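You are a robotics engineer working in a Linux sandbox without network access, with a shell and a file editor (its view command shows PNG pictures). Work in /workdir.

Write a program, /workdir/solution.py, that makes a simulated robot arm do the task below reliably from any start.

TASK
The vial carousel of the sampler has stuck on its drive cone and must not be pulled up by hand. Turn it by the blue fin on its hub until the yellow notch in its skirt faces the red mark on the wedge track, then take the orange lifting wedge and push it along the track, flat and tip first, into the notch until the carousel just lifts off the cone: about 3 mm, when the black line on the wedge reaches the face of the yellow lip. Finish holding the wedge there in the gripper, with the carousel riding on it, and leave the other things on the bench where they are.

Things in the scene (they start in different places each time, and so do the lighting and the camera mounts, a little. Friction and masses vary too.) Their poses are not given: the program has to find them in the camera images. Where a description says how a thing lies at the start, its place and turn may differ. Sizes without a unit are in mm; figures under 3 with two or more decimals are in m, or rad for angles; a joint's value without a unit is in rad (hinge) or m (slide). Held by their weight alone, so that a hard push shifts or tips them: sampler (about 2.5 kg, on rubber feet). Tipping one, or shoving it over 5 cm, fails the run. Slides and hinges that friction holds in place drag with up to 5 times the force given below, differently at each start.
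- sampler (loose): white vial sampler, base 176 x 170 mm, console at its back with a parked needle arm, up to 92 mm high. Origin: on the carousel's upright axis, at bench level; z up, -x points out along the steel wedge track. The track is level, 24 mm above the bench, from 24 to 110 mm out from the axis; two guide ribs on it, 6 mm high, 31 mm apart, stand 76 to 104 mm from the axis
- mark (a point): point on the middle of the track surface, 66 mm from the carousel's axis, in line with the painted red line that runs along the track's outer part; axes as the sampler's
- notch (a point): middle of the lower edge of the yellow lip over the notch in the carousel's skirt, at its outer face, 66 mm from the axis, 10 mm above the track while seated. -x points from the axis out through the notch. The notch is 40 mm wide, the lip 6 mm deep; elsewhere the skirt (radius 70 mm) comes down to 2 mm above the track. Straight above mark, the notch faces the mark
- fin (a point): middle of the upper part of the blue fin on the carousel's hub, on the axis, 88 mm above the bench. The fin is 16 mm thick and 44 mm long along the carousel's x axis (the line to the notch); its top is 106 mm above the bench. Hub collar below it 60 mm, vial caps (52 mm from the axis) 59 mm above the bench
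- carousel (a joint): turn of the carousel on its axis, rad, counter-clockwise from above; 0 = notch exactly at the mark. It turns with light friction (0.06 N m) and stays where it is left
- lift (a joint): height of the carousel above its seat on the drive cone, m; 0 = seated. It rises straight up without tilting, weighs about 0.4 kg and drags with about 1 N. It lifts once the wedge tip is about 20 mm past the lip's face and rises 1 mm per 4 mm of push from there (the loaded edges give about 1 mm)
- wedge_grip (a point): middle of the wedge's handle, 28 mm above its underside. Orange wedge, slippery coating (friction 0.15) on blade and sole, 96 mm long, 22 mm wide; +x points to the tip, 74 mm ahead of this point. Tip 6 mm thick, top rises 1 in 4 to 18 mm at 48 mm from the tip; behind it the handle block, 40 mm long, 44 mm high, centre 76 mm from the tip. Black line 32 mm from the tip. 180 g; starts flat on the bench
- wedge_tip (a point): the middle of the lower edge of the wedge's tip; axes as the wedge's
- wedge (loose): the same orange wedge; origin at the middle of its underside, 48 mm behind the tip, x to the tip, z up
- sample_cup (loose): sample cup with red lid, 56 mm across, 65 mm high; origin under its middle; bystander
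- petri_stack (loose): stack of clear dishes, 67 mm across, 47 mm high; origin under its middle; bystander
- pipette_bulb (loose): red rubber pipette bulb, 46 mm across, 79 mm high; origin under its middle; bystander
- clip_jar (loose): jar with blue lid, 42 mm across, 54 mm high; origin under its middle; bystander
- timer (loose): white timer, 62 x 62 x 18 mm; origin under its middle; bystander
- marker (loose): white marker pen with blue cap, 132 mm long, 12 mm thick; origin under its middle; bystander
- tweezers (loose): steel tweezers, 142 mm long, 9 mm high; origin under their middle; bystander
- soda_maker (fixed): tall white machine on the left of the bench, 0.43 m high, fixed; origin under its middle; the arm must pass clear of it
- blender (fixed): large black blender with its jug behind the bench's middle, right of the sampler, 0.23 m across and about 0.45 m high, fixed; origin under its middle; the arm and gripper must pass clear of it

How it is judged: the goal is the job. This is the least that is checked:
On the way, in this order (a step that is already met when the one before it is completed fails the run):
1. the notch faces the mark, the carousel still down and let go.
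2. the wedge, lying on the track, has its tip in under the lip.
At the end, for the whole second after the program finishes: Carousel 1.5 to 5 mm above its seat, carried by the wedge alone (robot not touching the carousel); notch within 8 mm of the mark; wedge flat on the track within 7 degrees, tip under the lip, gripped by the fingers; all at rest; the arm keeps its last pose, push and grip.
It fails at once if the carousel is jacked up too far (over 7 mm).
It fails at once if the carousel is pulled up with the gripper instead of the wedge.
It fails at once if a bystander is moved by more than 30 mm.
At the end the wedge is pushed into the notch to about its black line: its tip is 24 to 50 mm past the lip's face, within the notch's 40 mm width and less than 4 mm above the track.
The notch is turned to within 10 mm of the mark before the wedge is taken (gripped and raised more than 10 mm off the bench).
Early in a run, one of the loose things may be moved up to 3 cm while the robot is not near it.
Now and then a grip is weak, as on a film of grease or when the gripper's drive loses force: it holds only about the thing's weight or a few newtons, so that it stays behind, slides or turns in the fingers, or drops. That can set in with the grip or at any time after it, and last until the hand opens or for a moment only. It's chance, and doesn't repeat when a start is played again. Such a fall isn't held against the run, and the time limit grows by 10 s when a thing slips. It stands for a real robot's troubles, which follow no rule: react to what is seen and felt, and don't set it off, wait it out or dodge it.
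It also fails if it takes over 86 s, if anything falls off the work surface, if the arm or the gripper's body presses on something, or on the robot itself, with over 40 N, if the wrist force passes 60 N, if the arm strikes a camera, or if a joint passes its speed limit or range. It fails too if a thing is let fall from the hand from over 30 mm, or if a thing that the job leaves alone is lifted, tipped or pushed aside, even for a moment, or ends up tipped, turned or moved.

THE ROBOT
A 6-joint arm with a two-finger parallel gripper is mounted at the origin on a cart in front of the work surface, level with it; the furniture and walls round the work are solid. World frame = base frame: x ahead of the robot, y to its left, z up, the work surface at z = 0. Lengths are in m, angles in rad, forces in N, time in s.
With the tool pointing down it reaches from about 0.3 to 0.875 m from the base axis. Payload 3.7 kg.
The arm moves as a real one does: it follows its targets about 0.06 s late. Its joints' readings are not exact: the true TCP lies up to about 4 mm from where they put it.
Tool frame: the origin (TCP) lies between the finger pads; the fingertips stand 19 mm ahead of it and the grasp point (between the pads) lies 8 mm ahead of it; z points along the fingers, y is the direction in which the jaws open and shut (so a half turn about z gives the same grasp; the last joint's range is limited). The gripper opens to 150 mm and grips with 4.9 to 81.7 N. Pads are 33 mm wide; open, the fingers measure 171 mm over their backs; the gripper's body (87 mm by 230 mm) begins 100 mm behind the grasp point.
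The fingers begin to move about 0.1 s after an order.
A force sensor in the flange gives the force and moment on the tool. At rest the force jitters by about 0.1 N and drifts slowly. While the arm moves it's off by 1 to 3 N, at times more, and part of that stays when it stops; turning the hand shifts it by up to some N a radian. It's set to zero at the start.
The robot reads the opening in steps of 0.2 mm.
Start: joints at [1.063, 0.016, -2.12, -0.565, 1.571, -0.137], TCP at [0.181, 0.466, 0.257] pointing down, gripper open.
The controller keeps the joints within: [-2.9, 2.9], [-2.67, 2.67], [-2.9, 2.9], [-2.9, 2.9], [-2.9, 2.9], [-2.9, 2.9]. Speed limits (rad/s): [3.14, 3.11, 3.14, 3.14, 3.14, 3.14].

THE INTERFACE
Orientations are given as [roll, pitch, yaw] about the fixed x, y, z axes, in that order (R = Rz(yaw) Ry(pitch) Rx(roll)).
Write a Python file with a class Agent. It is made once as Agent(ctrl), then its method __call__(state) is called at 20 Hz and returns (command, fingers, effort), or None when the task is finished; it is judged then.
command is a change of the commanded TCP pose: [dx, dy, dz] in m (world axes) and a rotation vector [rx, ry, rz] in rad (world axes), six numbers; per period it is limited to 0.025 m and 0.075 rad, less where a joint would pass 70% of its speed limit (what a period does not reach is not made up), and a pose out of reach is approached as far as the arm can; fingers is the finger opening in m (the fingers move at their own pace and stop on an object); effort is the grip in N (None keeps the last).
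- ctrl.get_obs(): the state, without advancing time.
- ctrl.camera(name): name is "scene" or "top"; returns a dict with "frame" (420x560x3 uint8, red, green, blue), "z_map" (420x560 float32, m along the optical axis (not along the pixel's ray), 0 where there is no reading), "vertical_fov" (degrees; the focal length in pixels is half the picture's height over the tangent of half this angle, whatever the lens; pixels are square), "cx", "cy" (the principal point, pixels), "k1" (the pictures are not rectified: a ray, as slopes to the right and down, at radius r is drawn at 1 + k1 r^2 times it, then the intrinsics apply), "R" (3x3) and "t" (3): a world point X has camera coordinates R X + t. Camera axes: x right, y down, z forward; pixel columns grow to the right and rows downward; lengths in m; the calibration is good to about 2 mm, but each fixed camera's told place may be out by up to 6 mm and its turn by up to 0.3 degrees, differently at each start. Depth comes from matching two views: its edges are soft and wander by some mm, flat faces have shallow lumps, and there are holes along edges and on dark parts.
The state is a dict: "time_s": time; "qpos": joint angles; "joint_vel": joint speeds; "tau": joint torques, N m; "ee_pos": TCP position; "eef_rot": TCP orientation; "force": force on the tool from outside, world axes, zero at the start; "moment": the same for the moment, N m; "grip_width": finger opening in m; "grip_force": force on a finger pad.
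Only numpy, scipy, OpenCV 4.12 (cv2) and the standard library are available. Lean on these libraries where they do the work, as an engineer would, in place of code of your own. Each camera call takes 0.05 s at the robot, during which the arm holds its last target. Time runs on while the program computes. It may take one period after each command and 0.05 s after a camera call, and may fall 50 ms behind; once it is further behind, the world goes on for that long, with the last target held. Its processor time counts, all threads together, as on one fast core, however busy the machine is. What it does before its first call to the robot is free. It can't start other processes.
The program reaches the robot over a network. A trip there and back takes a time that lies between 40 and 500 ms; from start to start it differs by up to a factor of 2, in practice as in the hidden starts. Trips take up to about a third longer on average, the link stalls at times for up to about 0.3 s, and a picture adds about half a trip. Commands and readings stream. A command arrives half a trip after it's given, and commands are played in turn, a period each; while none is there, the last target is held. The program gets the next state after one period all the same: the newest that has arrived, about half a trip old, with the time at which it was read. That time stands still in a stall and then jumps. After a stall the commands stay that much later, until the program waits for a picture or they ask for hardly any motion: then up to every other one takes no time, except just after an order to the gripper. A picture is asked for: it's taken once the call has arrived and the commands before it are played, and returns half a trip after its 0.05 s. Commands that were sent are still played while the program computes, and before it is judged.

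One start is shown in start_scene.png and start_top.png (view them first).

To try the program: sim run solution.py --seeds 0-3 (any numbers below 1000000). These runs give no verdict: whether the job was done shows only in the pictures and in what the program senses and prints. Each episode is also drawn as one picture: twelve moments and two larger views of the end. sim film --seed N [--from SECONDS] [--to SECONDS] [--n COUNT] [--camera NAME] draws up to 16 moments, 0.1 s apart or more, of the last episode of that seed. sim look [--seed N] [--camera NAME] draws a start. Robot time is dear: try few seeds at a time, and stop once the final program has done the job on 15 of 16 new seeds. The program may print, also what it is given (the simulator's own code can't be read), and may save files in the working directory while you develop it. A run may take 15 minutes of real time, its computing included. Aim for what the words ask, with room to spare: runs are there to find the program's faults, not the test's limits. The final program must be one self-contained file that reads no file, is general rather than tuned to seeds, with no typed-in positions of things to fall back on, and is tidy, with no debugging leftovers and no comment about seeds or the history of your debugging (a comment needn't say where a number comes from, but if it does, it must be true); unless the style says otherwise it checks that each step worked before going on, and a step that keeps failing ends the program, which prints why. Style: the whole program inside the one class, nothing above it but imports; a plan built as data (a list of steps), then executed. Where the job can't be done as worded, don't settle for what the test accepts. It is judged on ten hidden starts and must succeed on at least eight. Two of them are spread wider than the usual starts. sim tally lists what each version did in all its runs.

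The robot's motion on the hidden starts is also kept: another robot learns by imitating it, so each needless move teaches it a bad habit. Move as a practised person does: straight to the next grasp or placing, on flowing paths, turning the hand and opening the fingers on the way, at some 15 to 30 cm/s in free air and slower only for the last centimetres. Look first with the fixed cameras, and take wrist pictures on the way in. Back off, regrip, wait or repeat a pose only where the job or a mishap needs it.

View /workdir/start_scene.png

View /workdir/start_top.png

```bash
cd /workdir; ls -la; sim --help; sim run --help; sim look --help; sim film --help; nproc; python3 -c "import numpy, scipy, cv2; print(numpy.__version__, scipy.__version__)"; python3 -c "import matplotlib"
```

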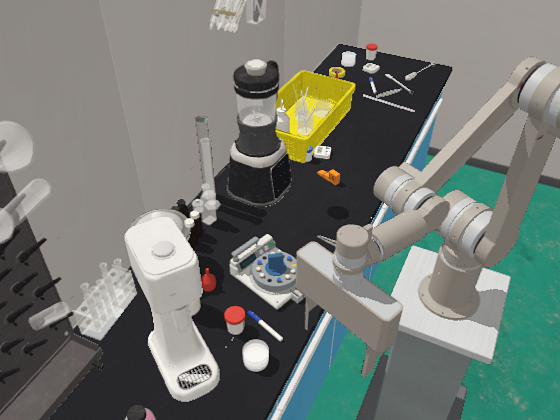

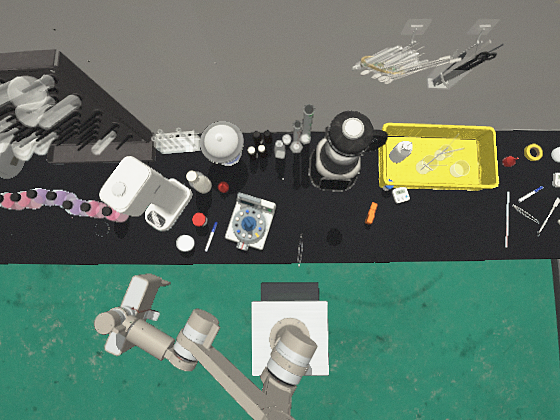

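```text
total 744
drwxr-xr-x  3 agent agent   4096 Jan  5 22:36 .
drwxr-xr-x 23 root  root    4096 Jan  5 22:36 ..
drwxr-xr-x  2 agent agent   4096 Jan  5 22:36 pics
-rw-r--r--  1 agent agent 327228 Jan  1  1970 start_scene.png
-rw-r--r--  1 agent agent 419851 Jan  1  1970 start_top.png
usage: sim [-h] {run,look,film,tally} ...

positional arguments:
  {run,look,film,tally}

options:
  -h, --help            show this help message and exit
usage: sim run [-h] [--seeds SEEDS] [--film] program

positional arguments:
  program

options:
  -h, --help     show this help message and exit
  --seeds SEEDS
  --film
usage: sim look [-h] [--seed SEED] [--camera CAMERA]

options:
  -h, --help       show this help message and exit
  --seed SEED
  --camera CAMERA
usage: sim film [-h] [--seed SEED] [--from START] [--to STOP] [--n N]
                [--camera CAMERA]

options:
  -h, --help       show this help message and exit
  --seed SEED
  --from START
  --to STOP
  --n N
  --camera CAMERA
4
2.3.5 1.16.1
Traceback (most recent call last):
  File "<string>", line 1, in <module>
    import matplotlib
ModuleNotFoundError: No module named 'matplotlib'
```

```bash
cd /workdir; mkdir -p dev data; cat > dev/grab.py <<'E'
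import numpy as np, pickle, time, os
class Agent:
    def __init__(s, ctrl):
        s.c=ctrl
    def __call__(s, st):
        d={'st':st}
        for k in range(2):
            for n in ('top','scene'):
                d[n+str(k)]=s.c.camera(n)
                print(n, s.c.get_obs()['time_s'])
        i=0
        while os.path.exists(f'/workdir/data/g{i}.pkl'): i+=1
        pickle.dump(d,open(f'/workdir/data/g{i}.pkl','wb'))
        print('saved',i)
        if i==0:
            print(st)
            for n in ('top0','scene0'): print({k:v for k,v in d[n].items() if k not in('frame','z_map')})
        return None
E
time sim run dev/grab.py --seeds 0; ls data pics
```

```text
seed 0: ran (2.57 s)
  peaks (forces smoothed over 0.04 s; joint_speed as a share of its limit): {'wrist_N': 0.02, 'joint_speed': 0.0}
  printed:
    top 0.2333
    scene 0.55
    top 0.8583
    scene 1.1833
    saved 0
    {'time_s': 0.0, 'qpos': array([ 1.06318767,  0.01639899, -2.12044387, -0.5642731 ,  1.57080155,
           -0.1368322 ]), 'joint_vel': array([ 1.66861108e-03, -9.56797120e-04, -3.40559996e-03, -1.46344157e-03,
           -2.58161622e-03,  1.99954108e-05]), 'tau': array([ 9.34874965e-03, -1.73668132e+01,  1.67326548e+01, -4.76620619e+00,
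           -6.79867342e-03,  4.62686350e-03]), 'ee_pos': array([0.18090767, 0.46556976, 0.25677412]), 'eef_rot': array([-3.14134557e+00,  1.75613998e-03,  1.20002007e+00]), 'force': array([0., 0., 0.]), 'moment': array([-7.20445265e-05, -1.01368950e-03,  6.13191323e-04]), 'grip_force': 0.0, 'grip_width': 0.149947}
    {'vertical_fov': 65.61660785760891, 'cx': 283.10693172522696, 'cy': 204.93727268709955, 'k1': -0.053772029726492546, 'R': array([[ 0.00263011, -0.99999439,  0.00207356],
           [-0.98949198, -0.00290224, -0.14455861],
           [ 0.14456382, -0.00167157, -0.98949407]]), 't': array([0.02352368, 0.57590947, 1.31221338])}
    {'vertical_fov': 42.46647516482362, 'cx': 277.27747196685806, 'cy': 216.60735577356002, 'k1': 0.0567236168616583, 'R': array([[-0.9106604 , -0.41274413, -0.01843678],
           [-0.265305  ,  0.61839989, -0.73972619],
           [ 0.31671894, -0.66874798, -0.67265537]]), 't': array([0.48584371, 0.19879196, 1.57803877])}
1 run
data:
g0.pkl

pics:

real	0m6.944s
user	0m0.021s
sys	0m0.004s
```

```bash
cd /workdir; for s in 1 2 3 4 5 6 7 8 9 10 11; do sim run dev/grab.py --seeds $s | grep -E "saved|top" | tr '\n' ' '; echo; done
cat > dev/common.py <<'E'
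import numpy as np, pickle, cv2
def load(i): return pickle.load(open(f'/workdir/data/g{i}.pkl','rb'))
def foc(c): return 210/np.tan(np.radians(c['vertical_fov'])/2)
def proj(c,P):
    X=np.asarray(P)@c['R'].T+c['t']; xy=X[...,:2]/X[...,2:]
    xy=xy*(1+c['k1']*(xy**2).sum(-1,keepdims=True))
    return xy*foc(c)+[c['cx'],c['cy']]
def rays(c):
    v,u=np.mgrid[:420,:560]; d=np.stack([u-c['cx'],v-c['cy']],-1)/foc(c); x=d.copy()
    for _ in range(6): x=d/(1+c['k1']*(x**2).sum(-1,keepdims=True))
    return np.concatenate([x,np.ones((420,560,1))],-1)
def cloud(c):
    return (rays(c)*c['z_map'][...,None]-c['t'])@c['R']
E
cat > dev/v1.py <<'E'
from common import *
for n in ('top0','scene0'):
    ims=[load(i)[n]['frame'] for i in range(12)]
    cv2.imwrite(f'/workdir/pics/all_{n}.png',np.vstack([np.hstack(ims[k*3:k*3+3]) for k in range(4)])[...,::-1])
for i in range(12):
    d=load(i); print([(np.round(-d[n]['R'].T@d[n]['t'],3),round(d[n]['vertical_fov'],1)) for n in('top0','scene0')], d['st']['ee_pos'].round(3), d['st']['eef_rot'].round(2))
E
cd dev; python3 v1.py
```

View /workdir/pics/all_top0.png

View /workdir/pics/all_scene0.png

```text
    top 0.1667     top 0.5917     saved 1 
    top 0.2167     top 0.8167     saved 2 
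    top 0.2     top 0.75     saved 3 
    top 0.2083     top 0.8     saved 4 
    top 0.2167     top 0.8083     saved 5 
    top 0.25     top 0.9583     saved 6 
    top 0.175     top 0.6333     saved 7 
    top 0.175     top 0.6333     saved 8 
    top 0.2     top 0.75     saved 9 
    top 0.1667     top 0.5917     saved 10 
    top 0.1833     top 0.6833     saved 11 
[(array([0.38 , 0.027, 1.382]), 65.6), (array([-0.005,  1.133,  1.217]), 42.5)] [0.181 0.466 0.257] [-3.14  0.    1.2 ]
[(array([0.38 , 0.017, 1.377]), 65.6), (array([0.012, 1.151, 1.22 ]), 42.5)] [0.181 0.466 0.257] [-3.14  0.    1.2 ]
[(array([0.366, 0.009, 1.406]), 65.6), (array([-0.009,  1.133,  1.226]), 42.5)] [0.181 0.466 0.257] [-3.14  0.    1.2 ]
[(array([0.381, 0.009, 1.401]), 65.6), (array([0.   , 1.144, 1.23 ]), 42.5)] [0.181 0.466 0.257] [-3.14  0.    1.2 ]
[(array([0.382, 0.015, 1.374]), 65.6), (array([0.007, 1.155, 1.242]), 42.5)] [0.181 0.466 0.257] [-3.14  0.    1.2 ]
[(array([0.356, 0.015, 1.404]), 65.6), (array([0.002, 1.161, 1.219]), 42.5)] [0.181 0.466 0.257] [-3.14  0.    1.2 ]
[(array([ 0.364, -0.004,  1.405]), 65.6), (array([0.013, 1.161, 1.243]), 42.5)] [0.181 0.466 0.257] [-3.14  0.    1.2 ]
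[(array([0.381, 0.026, 1.374]), 65.6), (array([-0.019,  1.14 ,  1.214]), 42.5)] [0.181 0.466 0.257] [-3.14  0.    1.2 ]
[(array([0.355, 0.022, 1.396]), 65.6), (array([-0.019,  1.152,  1.238]), 42.5)] [0.181 0.466 0.257] [-3.14  0.    1.2 ]
[(array([0.354, 0.01 , 1.401]), 65.6), (array([-0.008,  1.165,  1.218]), 42.5)] [0.181 0.466 0.257] [-3.14  0.    1.2 ]
[(array([0.369, 0.011, 1.408]), 65.6), (array([-0.018,  1.154,  1.216]), 42.5)] [0.181 0.466 0.257] [-3.14  0.    1.2 ]
[(array([0.357, 0.014, 1.375]), 65.6), (array([-0.017,  1.157,  1.238]), 42.5)] [0.181 0.466 0.257] [-3.14  0.    1.2 ]
```

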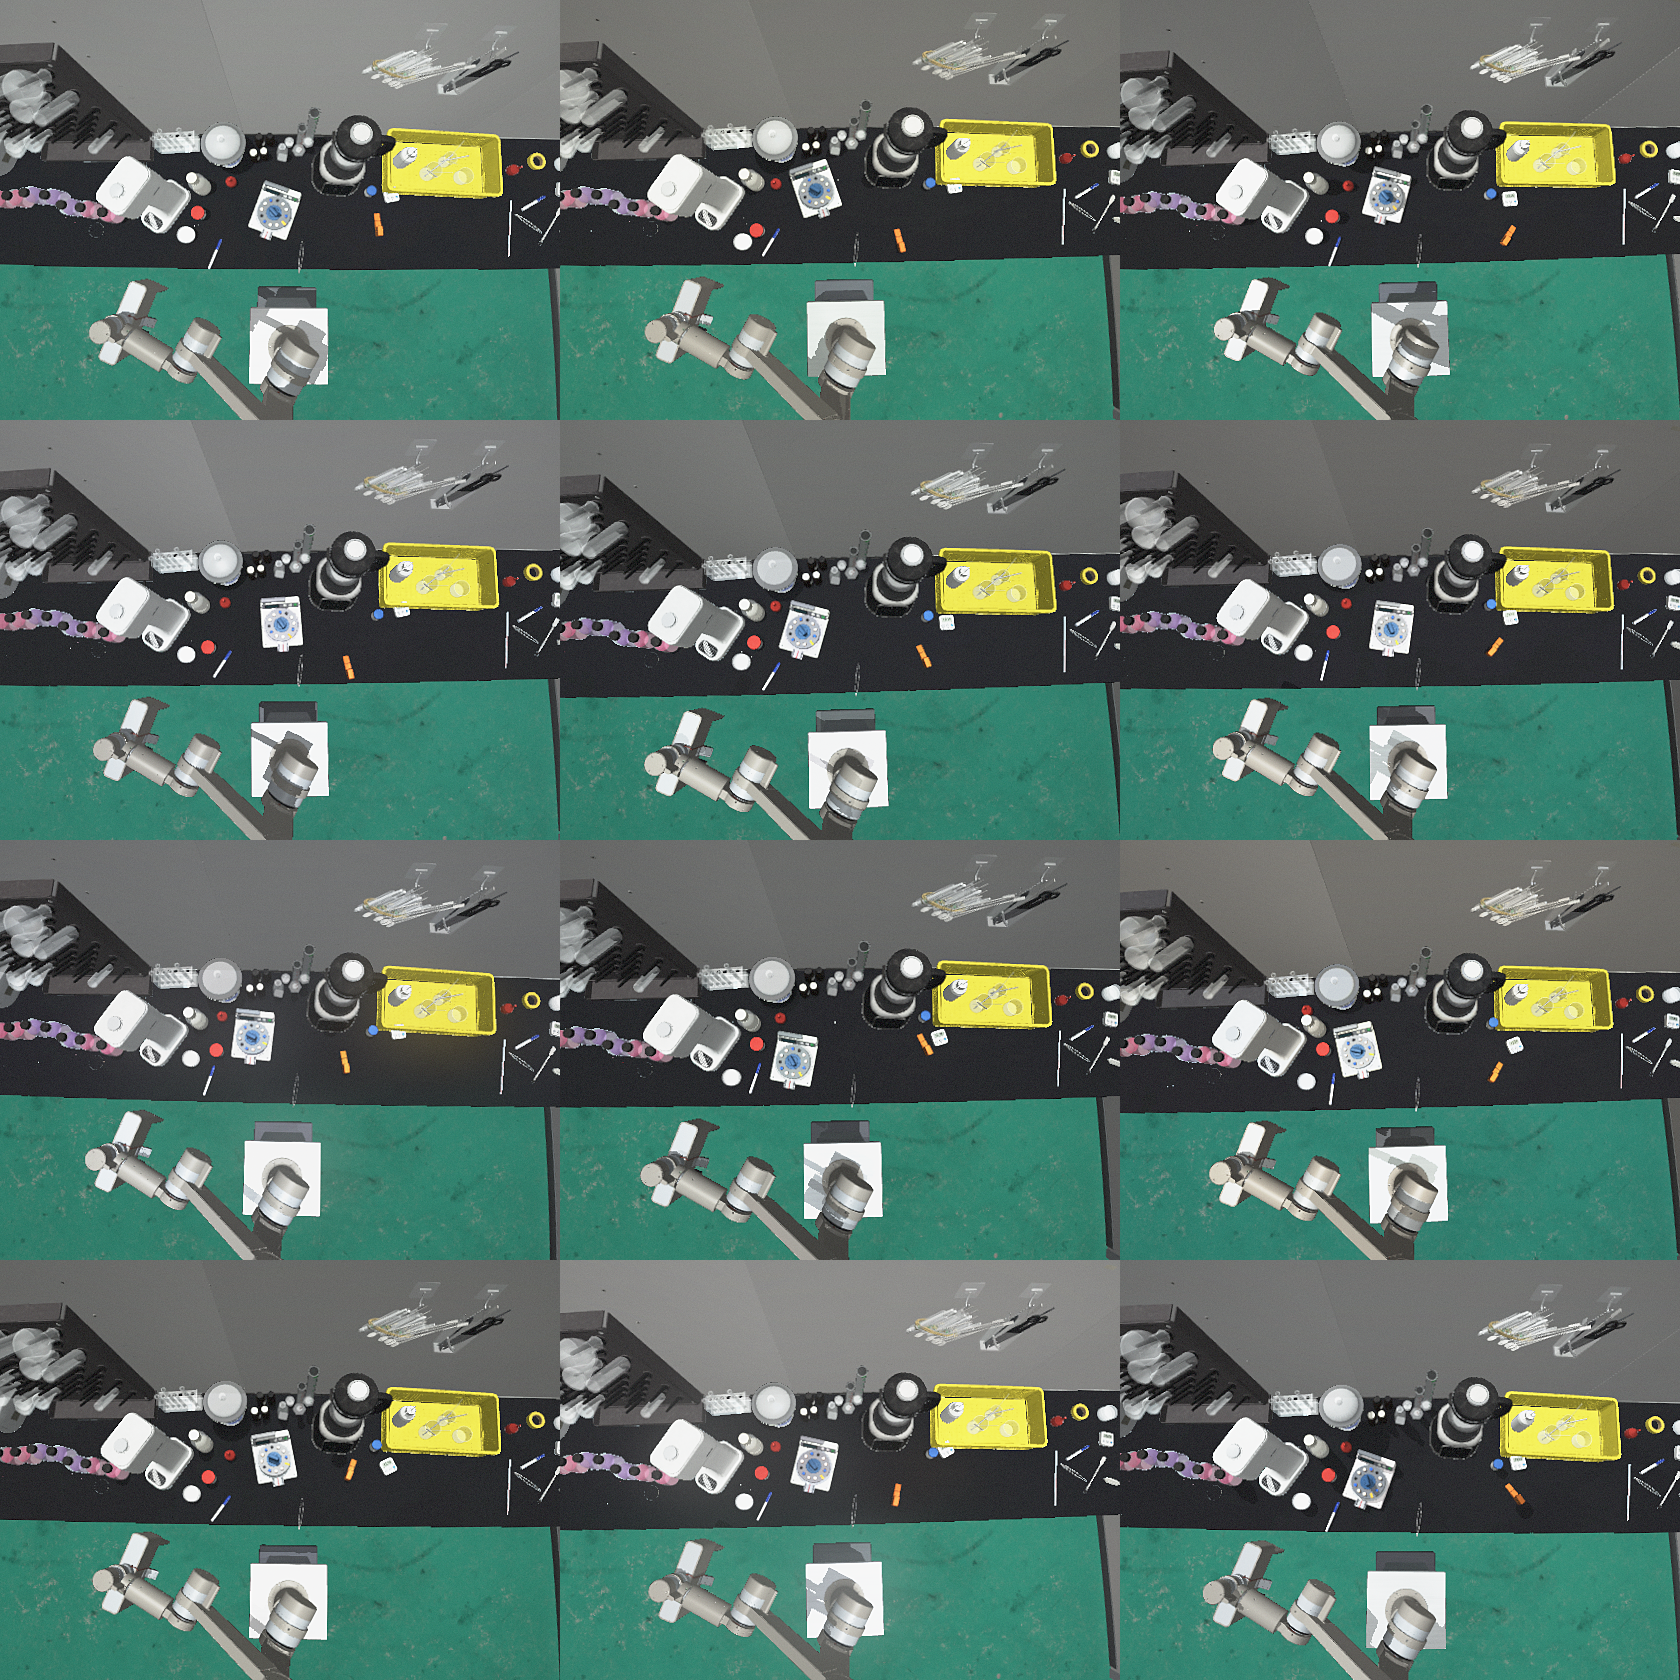

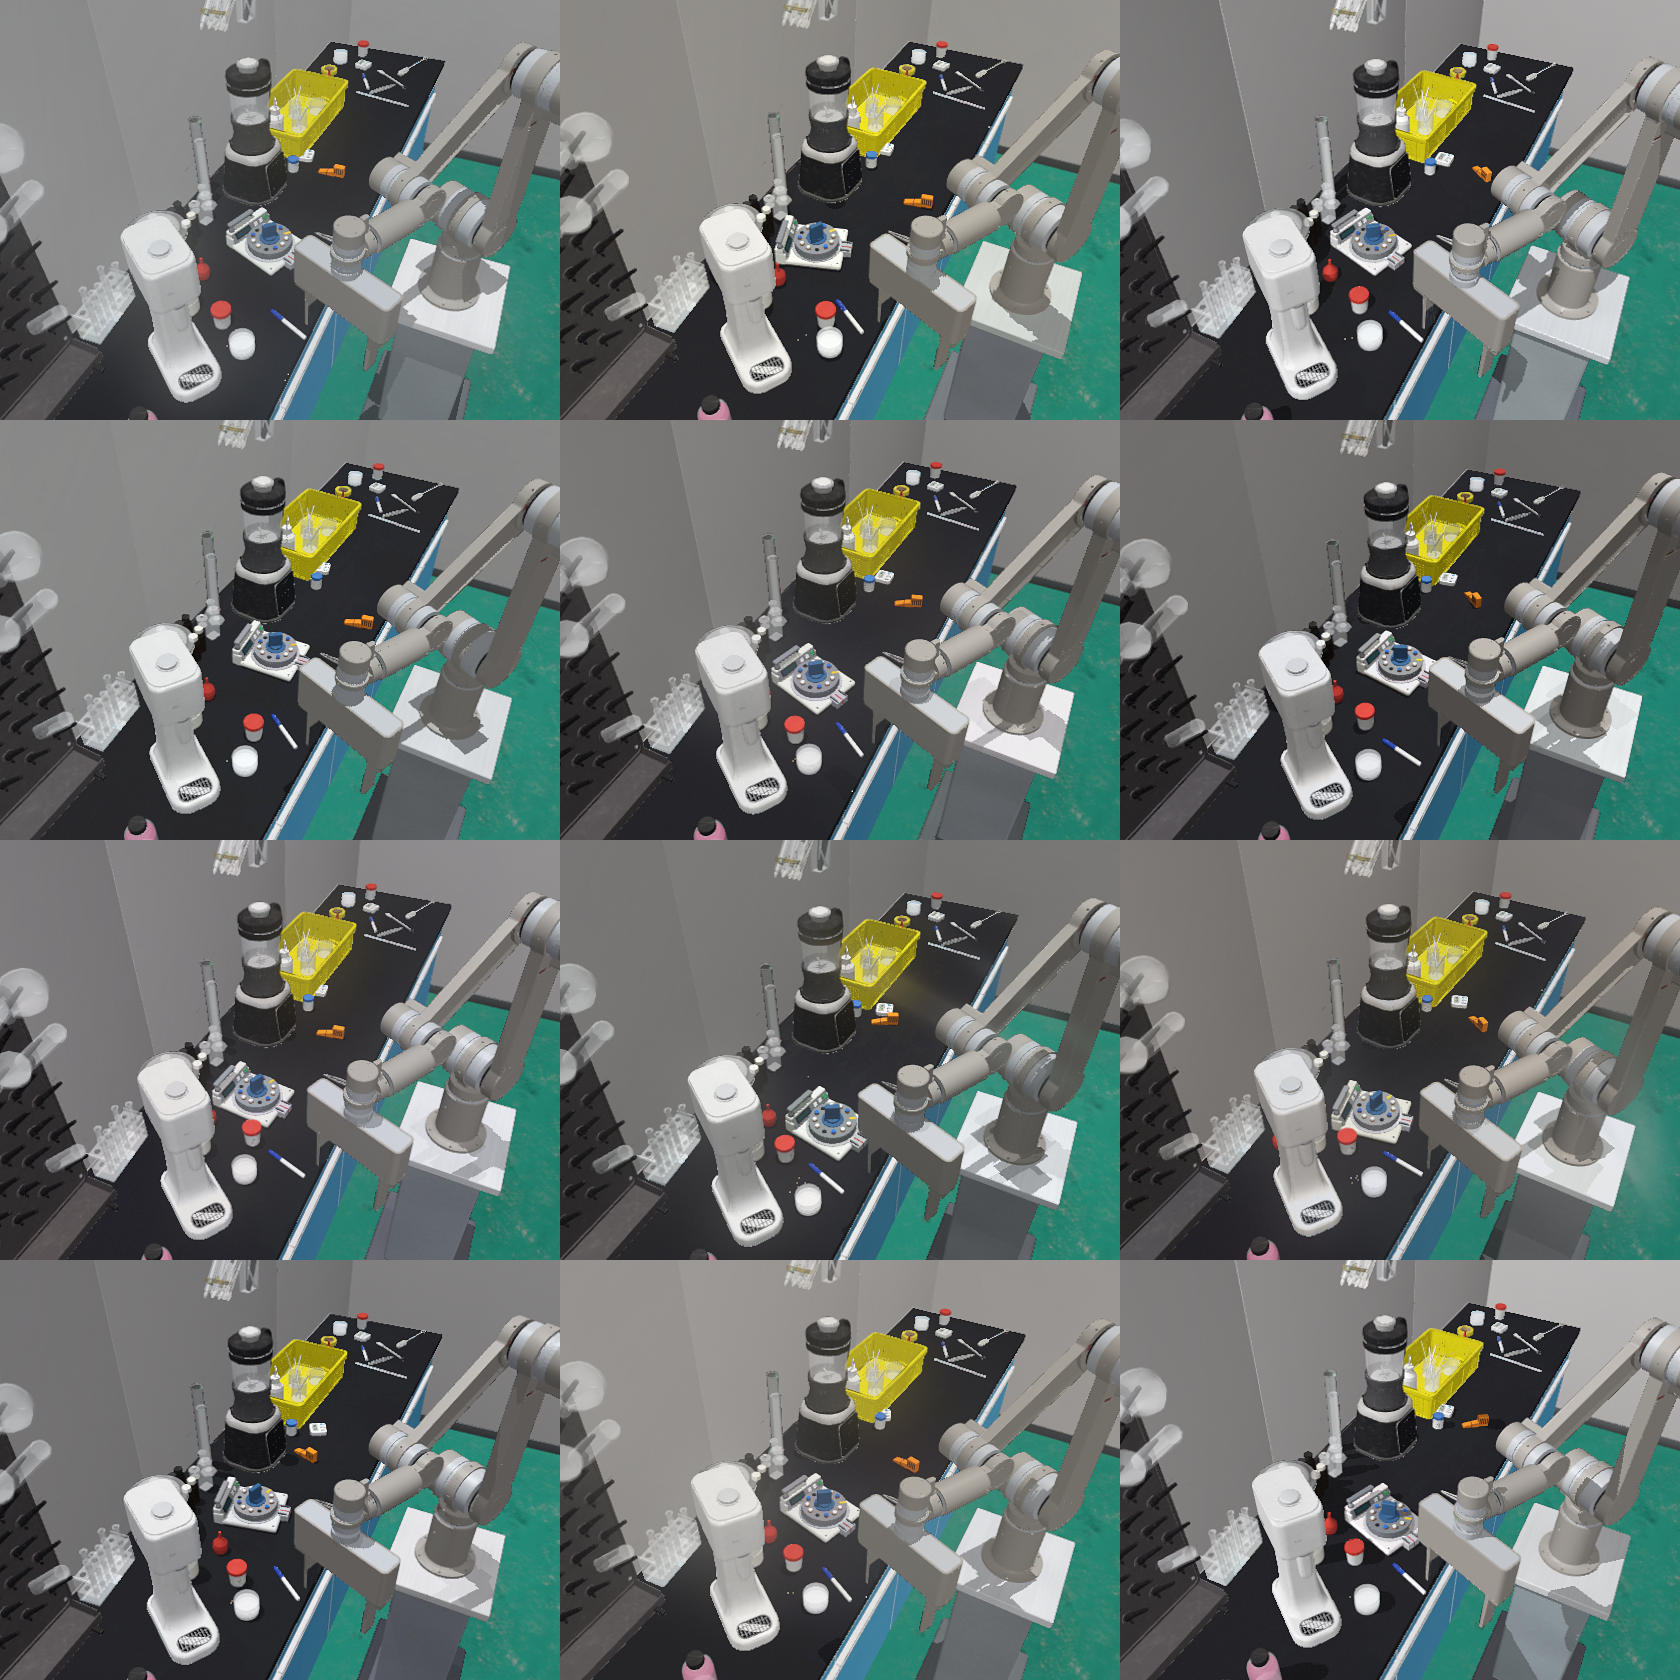

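```bash
cd /workdir/dev; cat > v2.py <<'E'
from common import *
def rough(c):
    P=cloud(c); hsv=cv2.cvtColor(c['frame'],cv2.COLOR_RGB2HSV)
    m=(hsv[...,0]>95)&(hsv[...,0]<120)&(hsv[...,1]>100)&(P[...,2]>.08)&(P[...,2]<.12)&(c['z_map']>0)
    o=(hsv[...,0]>8)&(hsv[...,0]<20)&(hsv[...,1]>150)&(hsv[...,2]>100)&(P[...,2]<.06)&(c['z_map']>0)&(abs(P[...,1])<.6)
    return np.median(P[m],0),np.median(P[o],0)
if __name__=='__main__':
  for nm,ids in (('a',range(0,3)),('b',range(3,6))):
    rows=[]
    for i in ids:
        d=load(i); s,w=rough(d['top0']); print(s,w); s[2]=.04
        r=[]
        for n,p,h in (('top0',s,36),('scene0',s,48)):
            u,v=proj(d[n],p).astype(int)
            r.append(cv2.resize(d[n]['frame'][v-h:v+h,u-h:u+h],(576,576),interpolation=cv2.INTER_NEAREST))
        q=[]
        for n,p,h in (('top0',w,18),('scene0',w,24)):
            u,v=proj(d[n],p).astype(int)
            q.append(cv2.resize(d[n]['frame'][v-h:v+h,u-h:u+h],(288,288),interpolation=cv2.INTER_NEAREST))
        r.append(np.vstack(q))
        q=[]
        for n,p,h in (('top0',s,36),('scene0',s,48)):
            u,v=proj(d[n],p).astype(int)
            z=cloud(d[n])[...,2]; im=cv2.applyColorMap(np.clip((z+.01)/.125*255,0,255).astype(np.uint8),cv2.COLORMAP_TURBO)[...,::-1].copy(); im[d[n]['z_map']==0]=0
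            q.append(cv2.resize(im[v-h:v+h,u-h:u+h],(288,288),interpolation=cv2.INTER_NEAREST))
        r.append(np.vstack(q))
        rows.append(np.hstack(r))
    cv2.imwrite(f'/workdir/pics/z{nm}.png',np.vstack(rows)[...,::-1])
E
python3 v2.py
```

View /workdir/pics/za.png

View /workdir/pics/zb.png

```bash
cd /workdir; sim look --seed 1; sim look --seed 1 --camera foo; sim film --seed 1 --n 2; ls pics
```

```text
[0.54511211 0.06124259 0.10310261] [ 0.49525851 -0.37035429  0.01998515]
[0.60817904 0.11511698 0.09711183] [ 0.39305399 -0.22278306  0.01188493]
[0.5943857  0.0820647  0.09753158] [ 0.42001553 -0.42714385  0.02006624]
[0.56089566 0.02045863 0.09776272] [ 0.38505096 -0.25623707  0.01441508]
[0.5611203  0.16799249 0.0924065 ] [ 0.45021448 -0.32589273  0.00823645]
[0.55559245 0.06284952 0.09333503] [ 0.48006541 -0.3904251   0.00626417]
```

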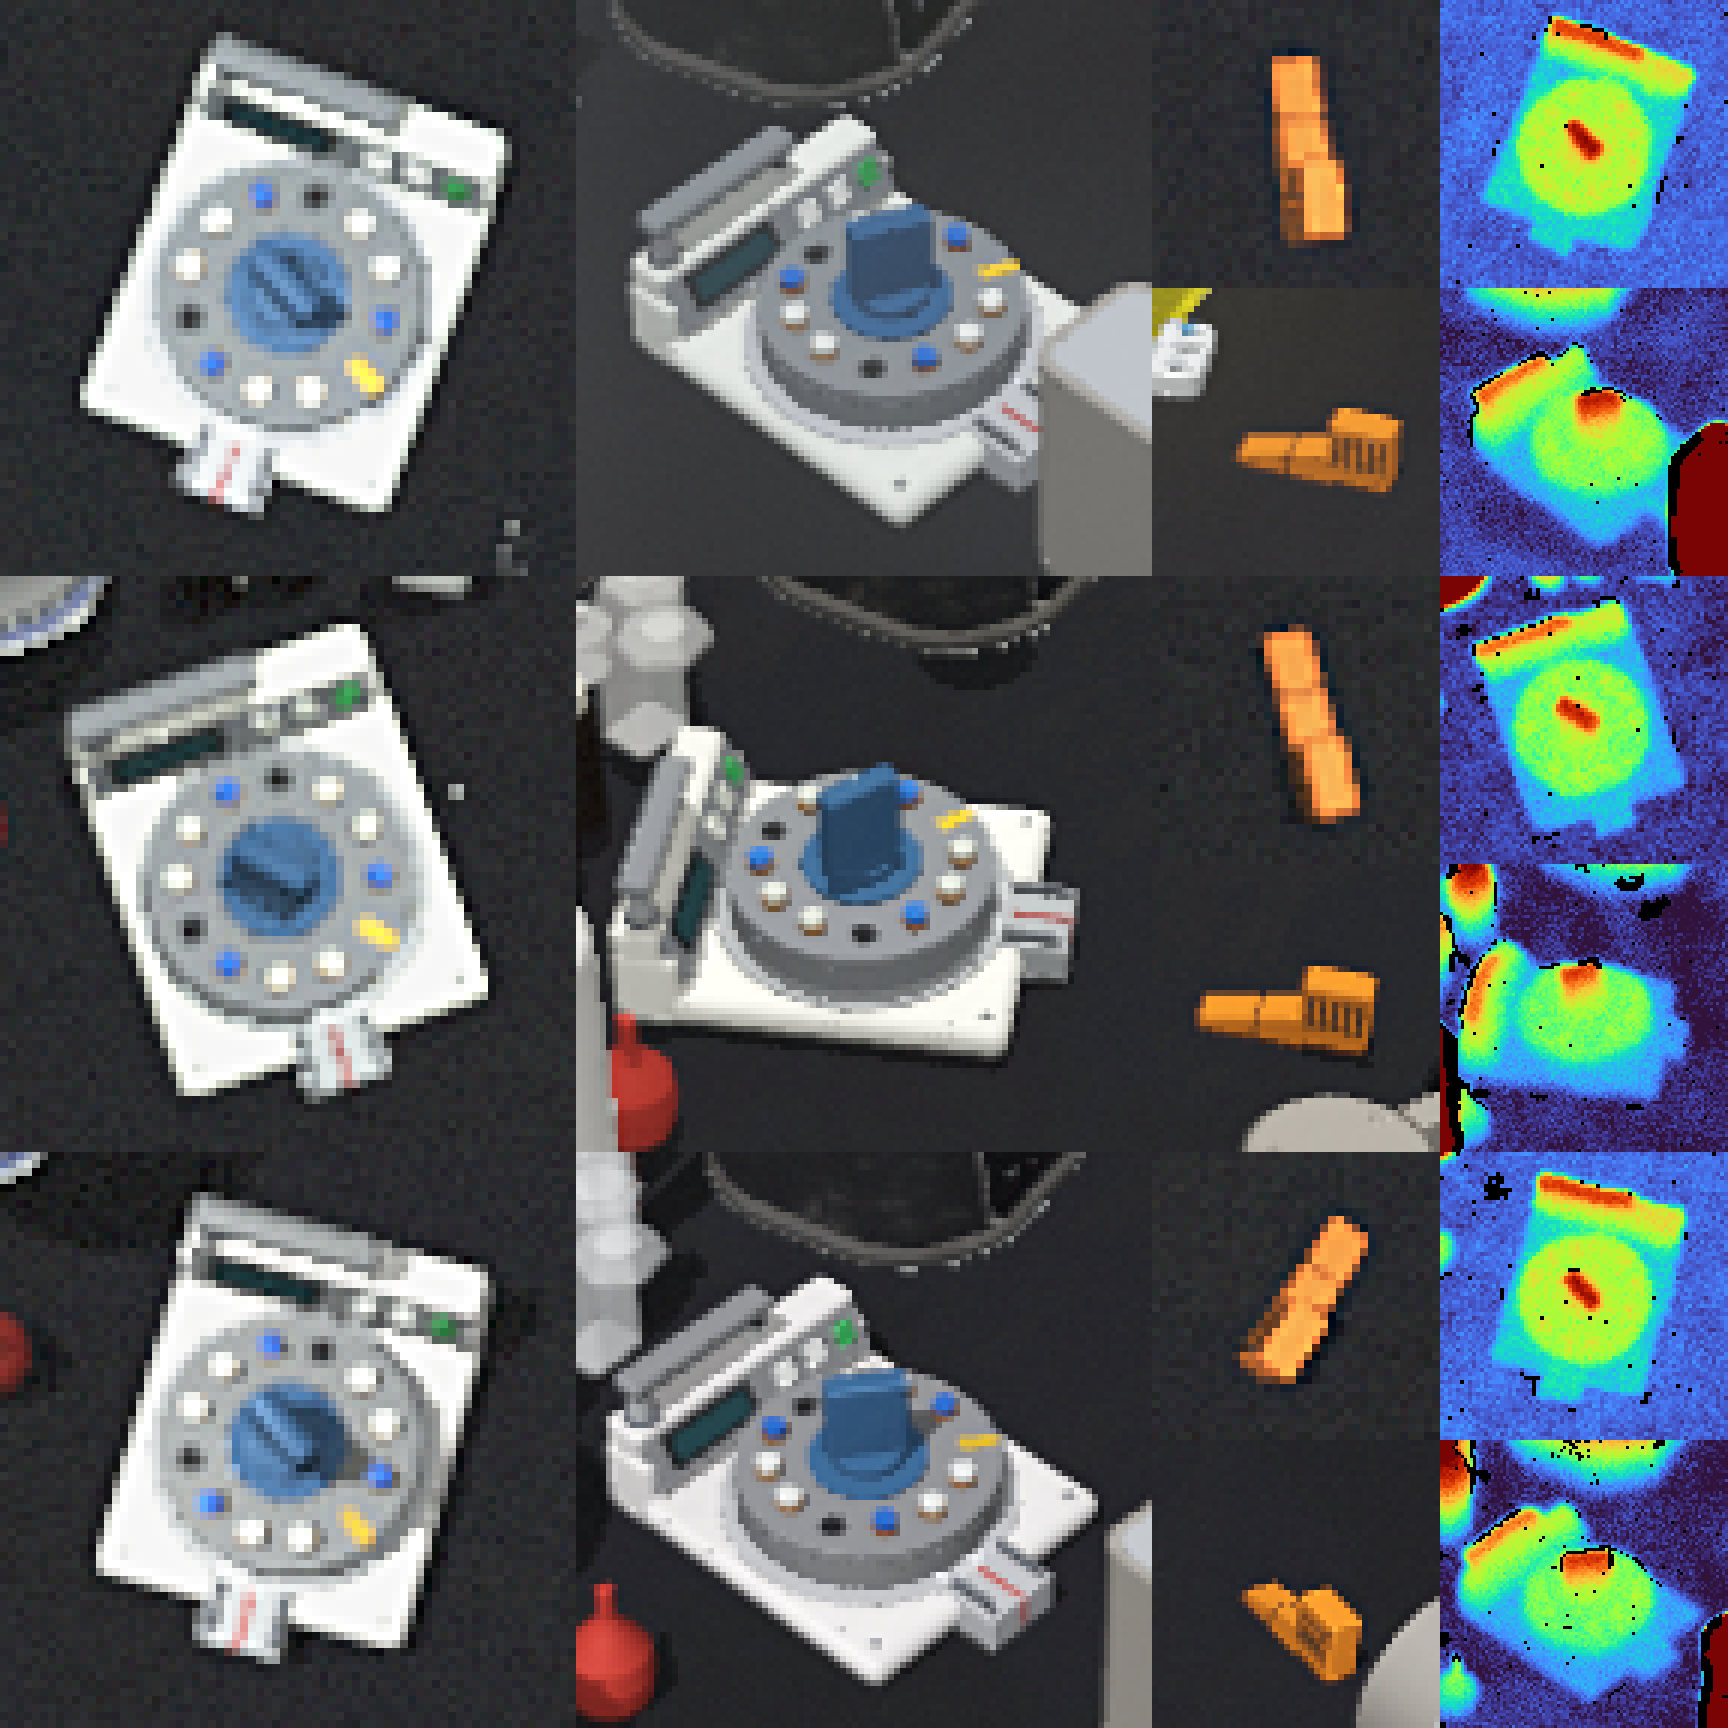

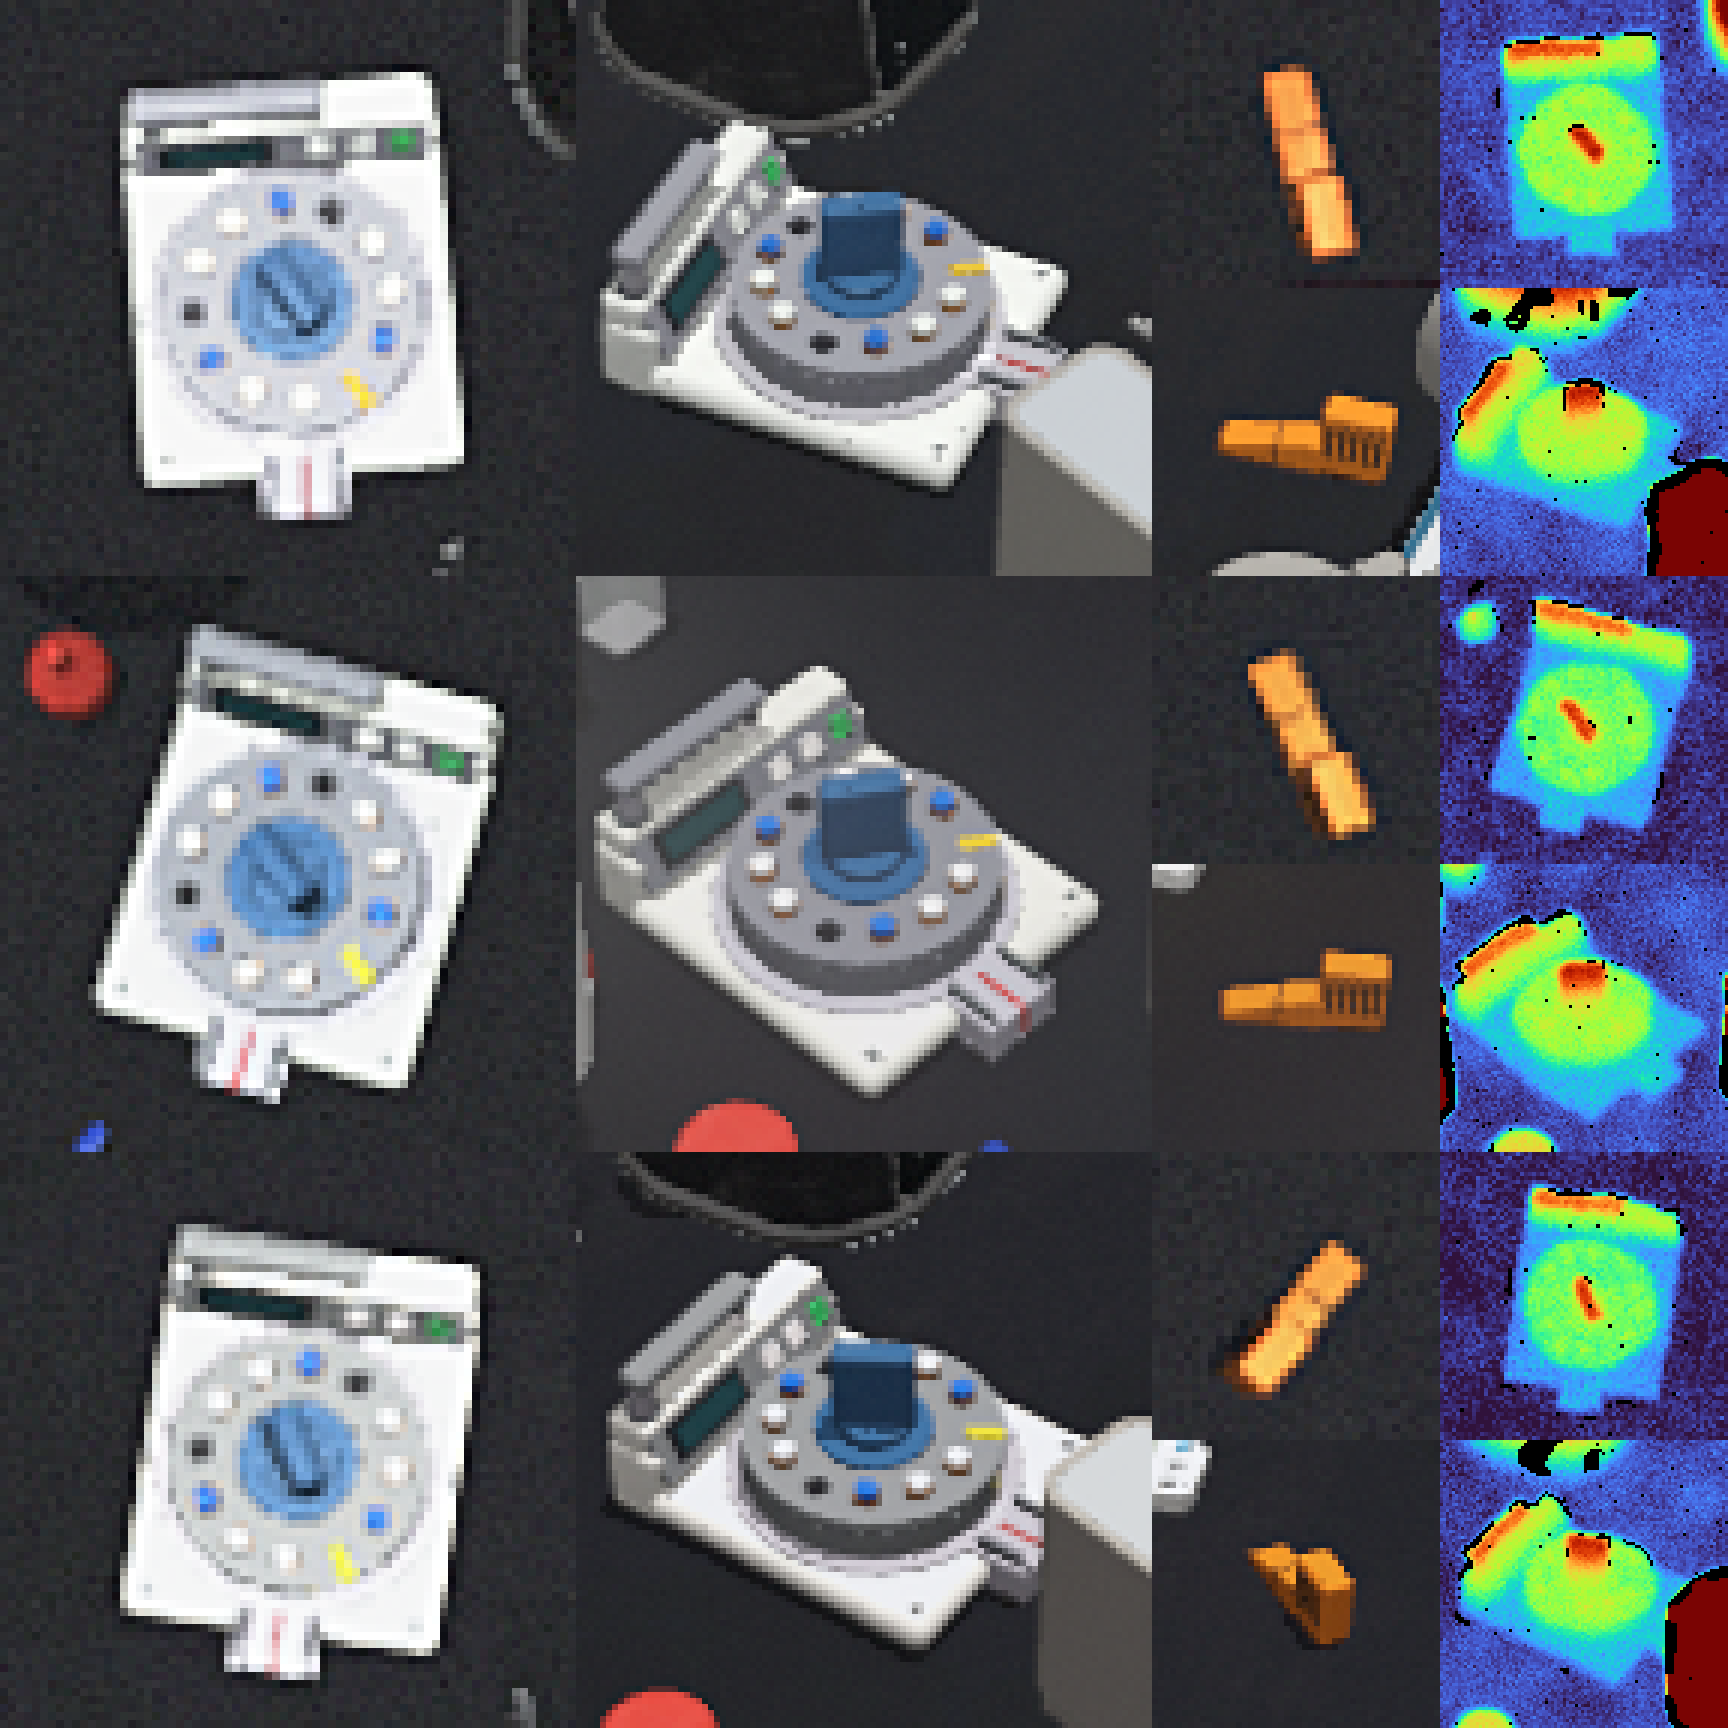

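```text
picture: /workdir/pics/look_1.png
picture: /workdir/pics/part_0_1.png
all_scene0.png
all_top0.png
look_1.png
part_0_1.png
za.png
zb.png
refused: cameras: scene, top
```

View /workdir/pics/look_1.png

View /workdir/pics/part_0_1.png

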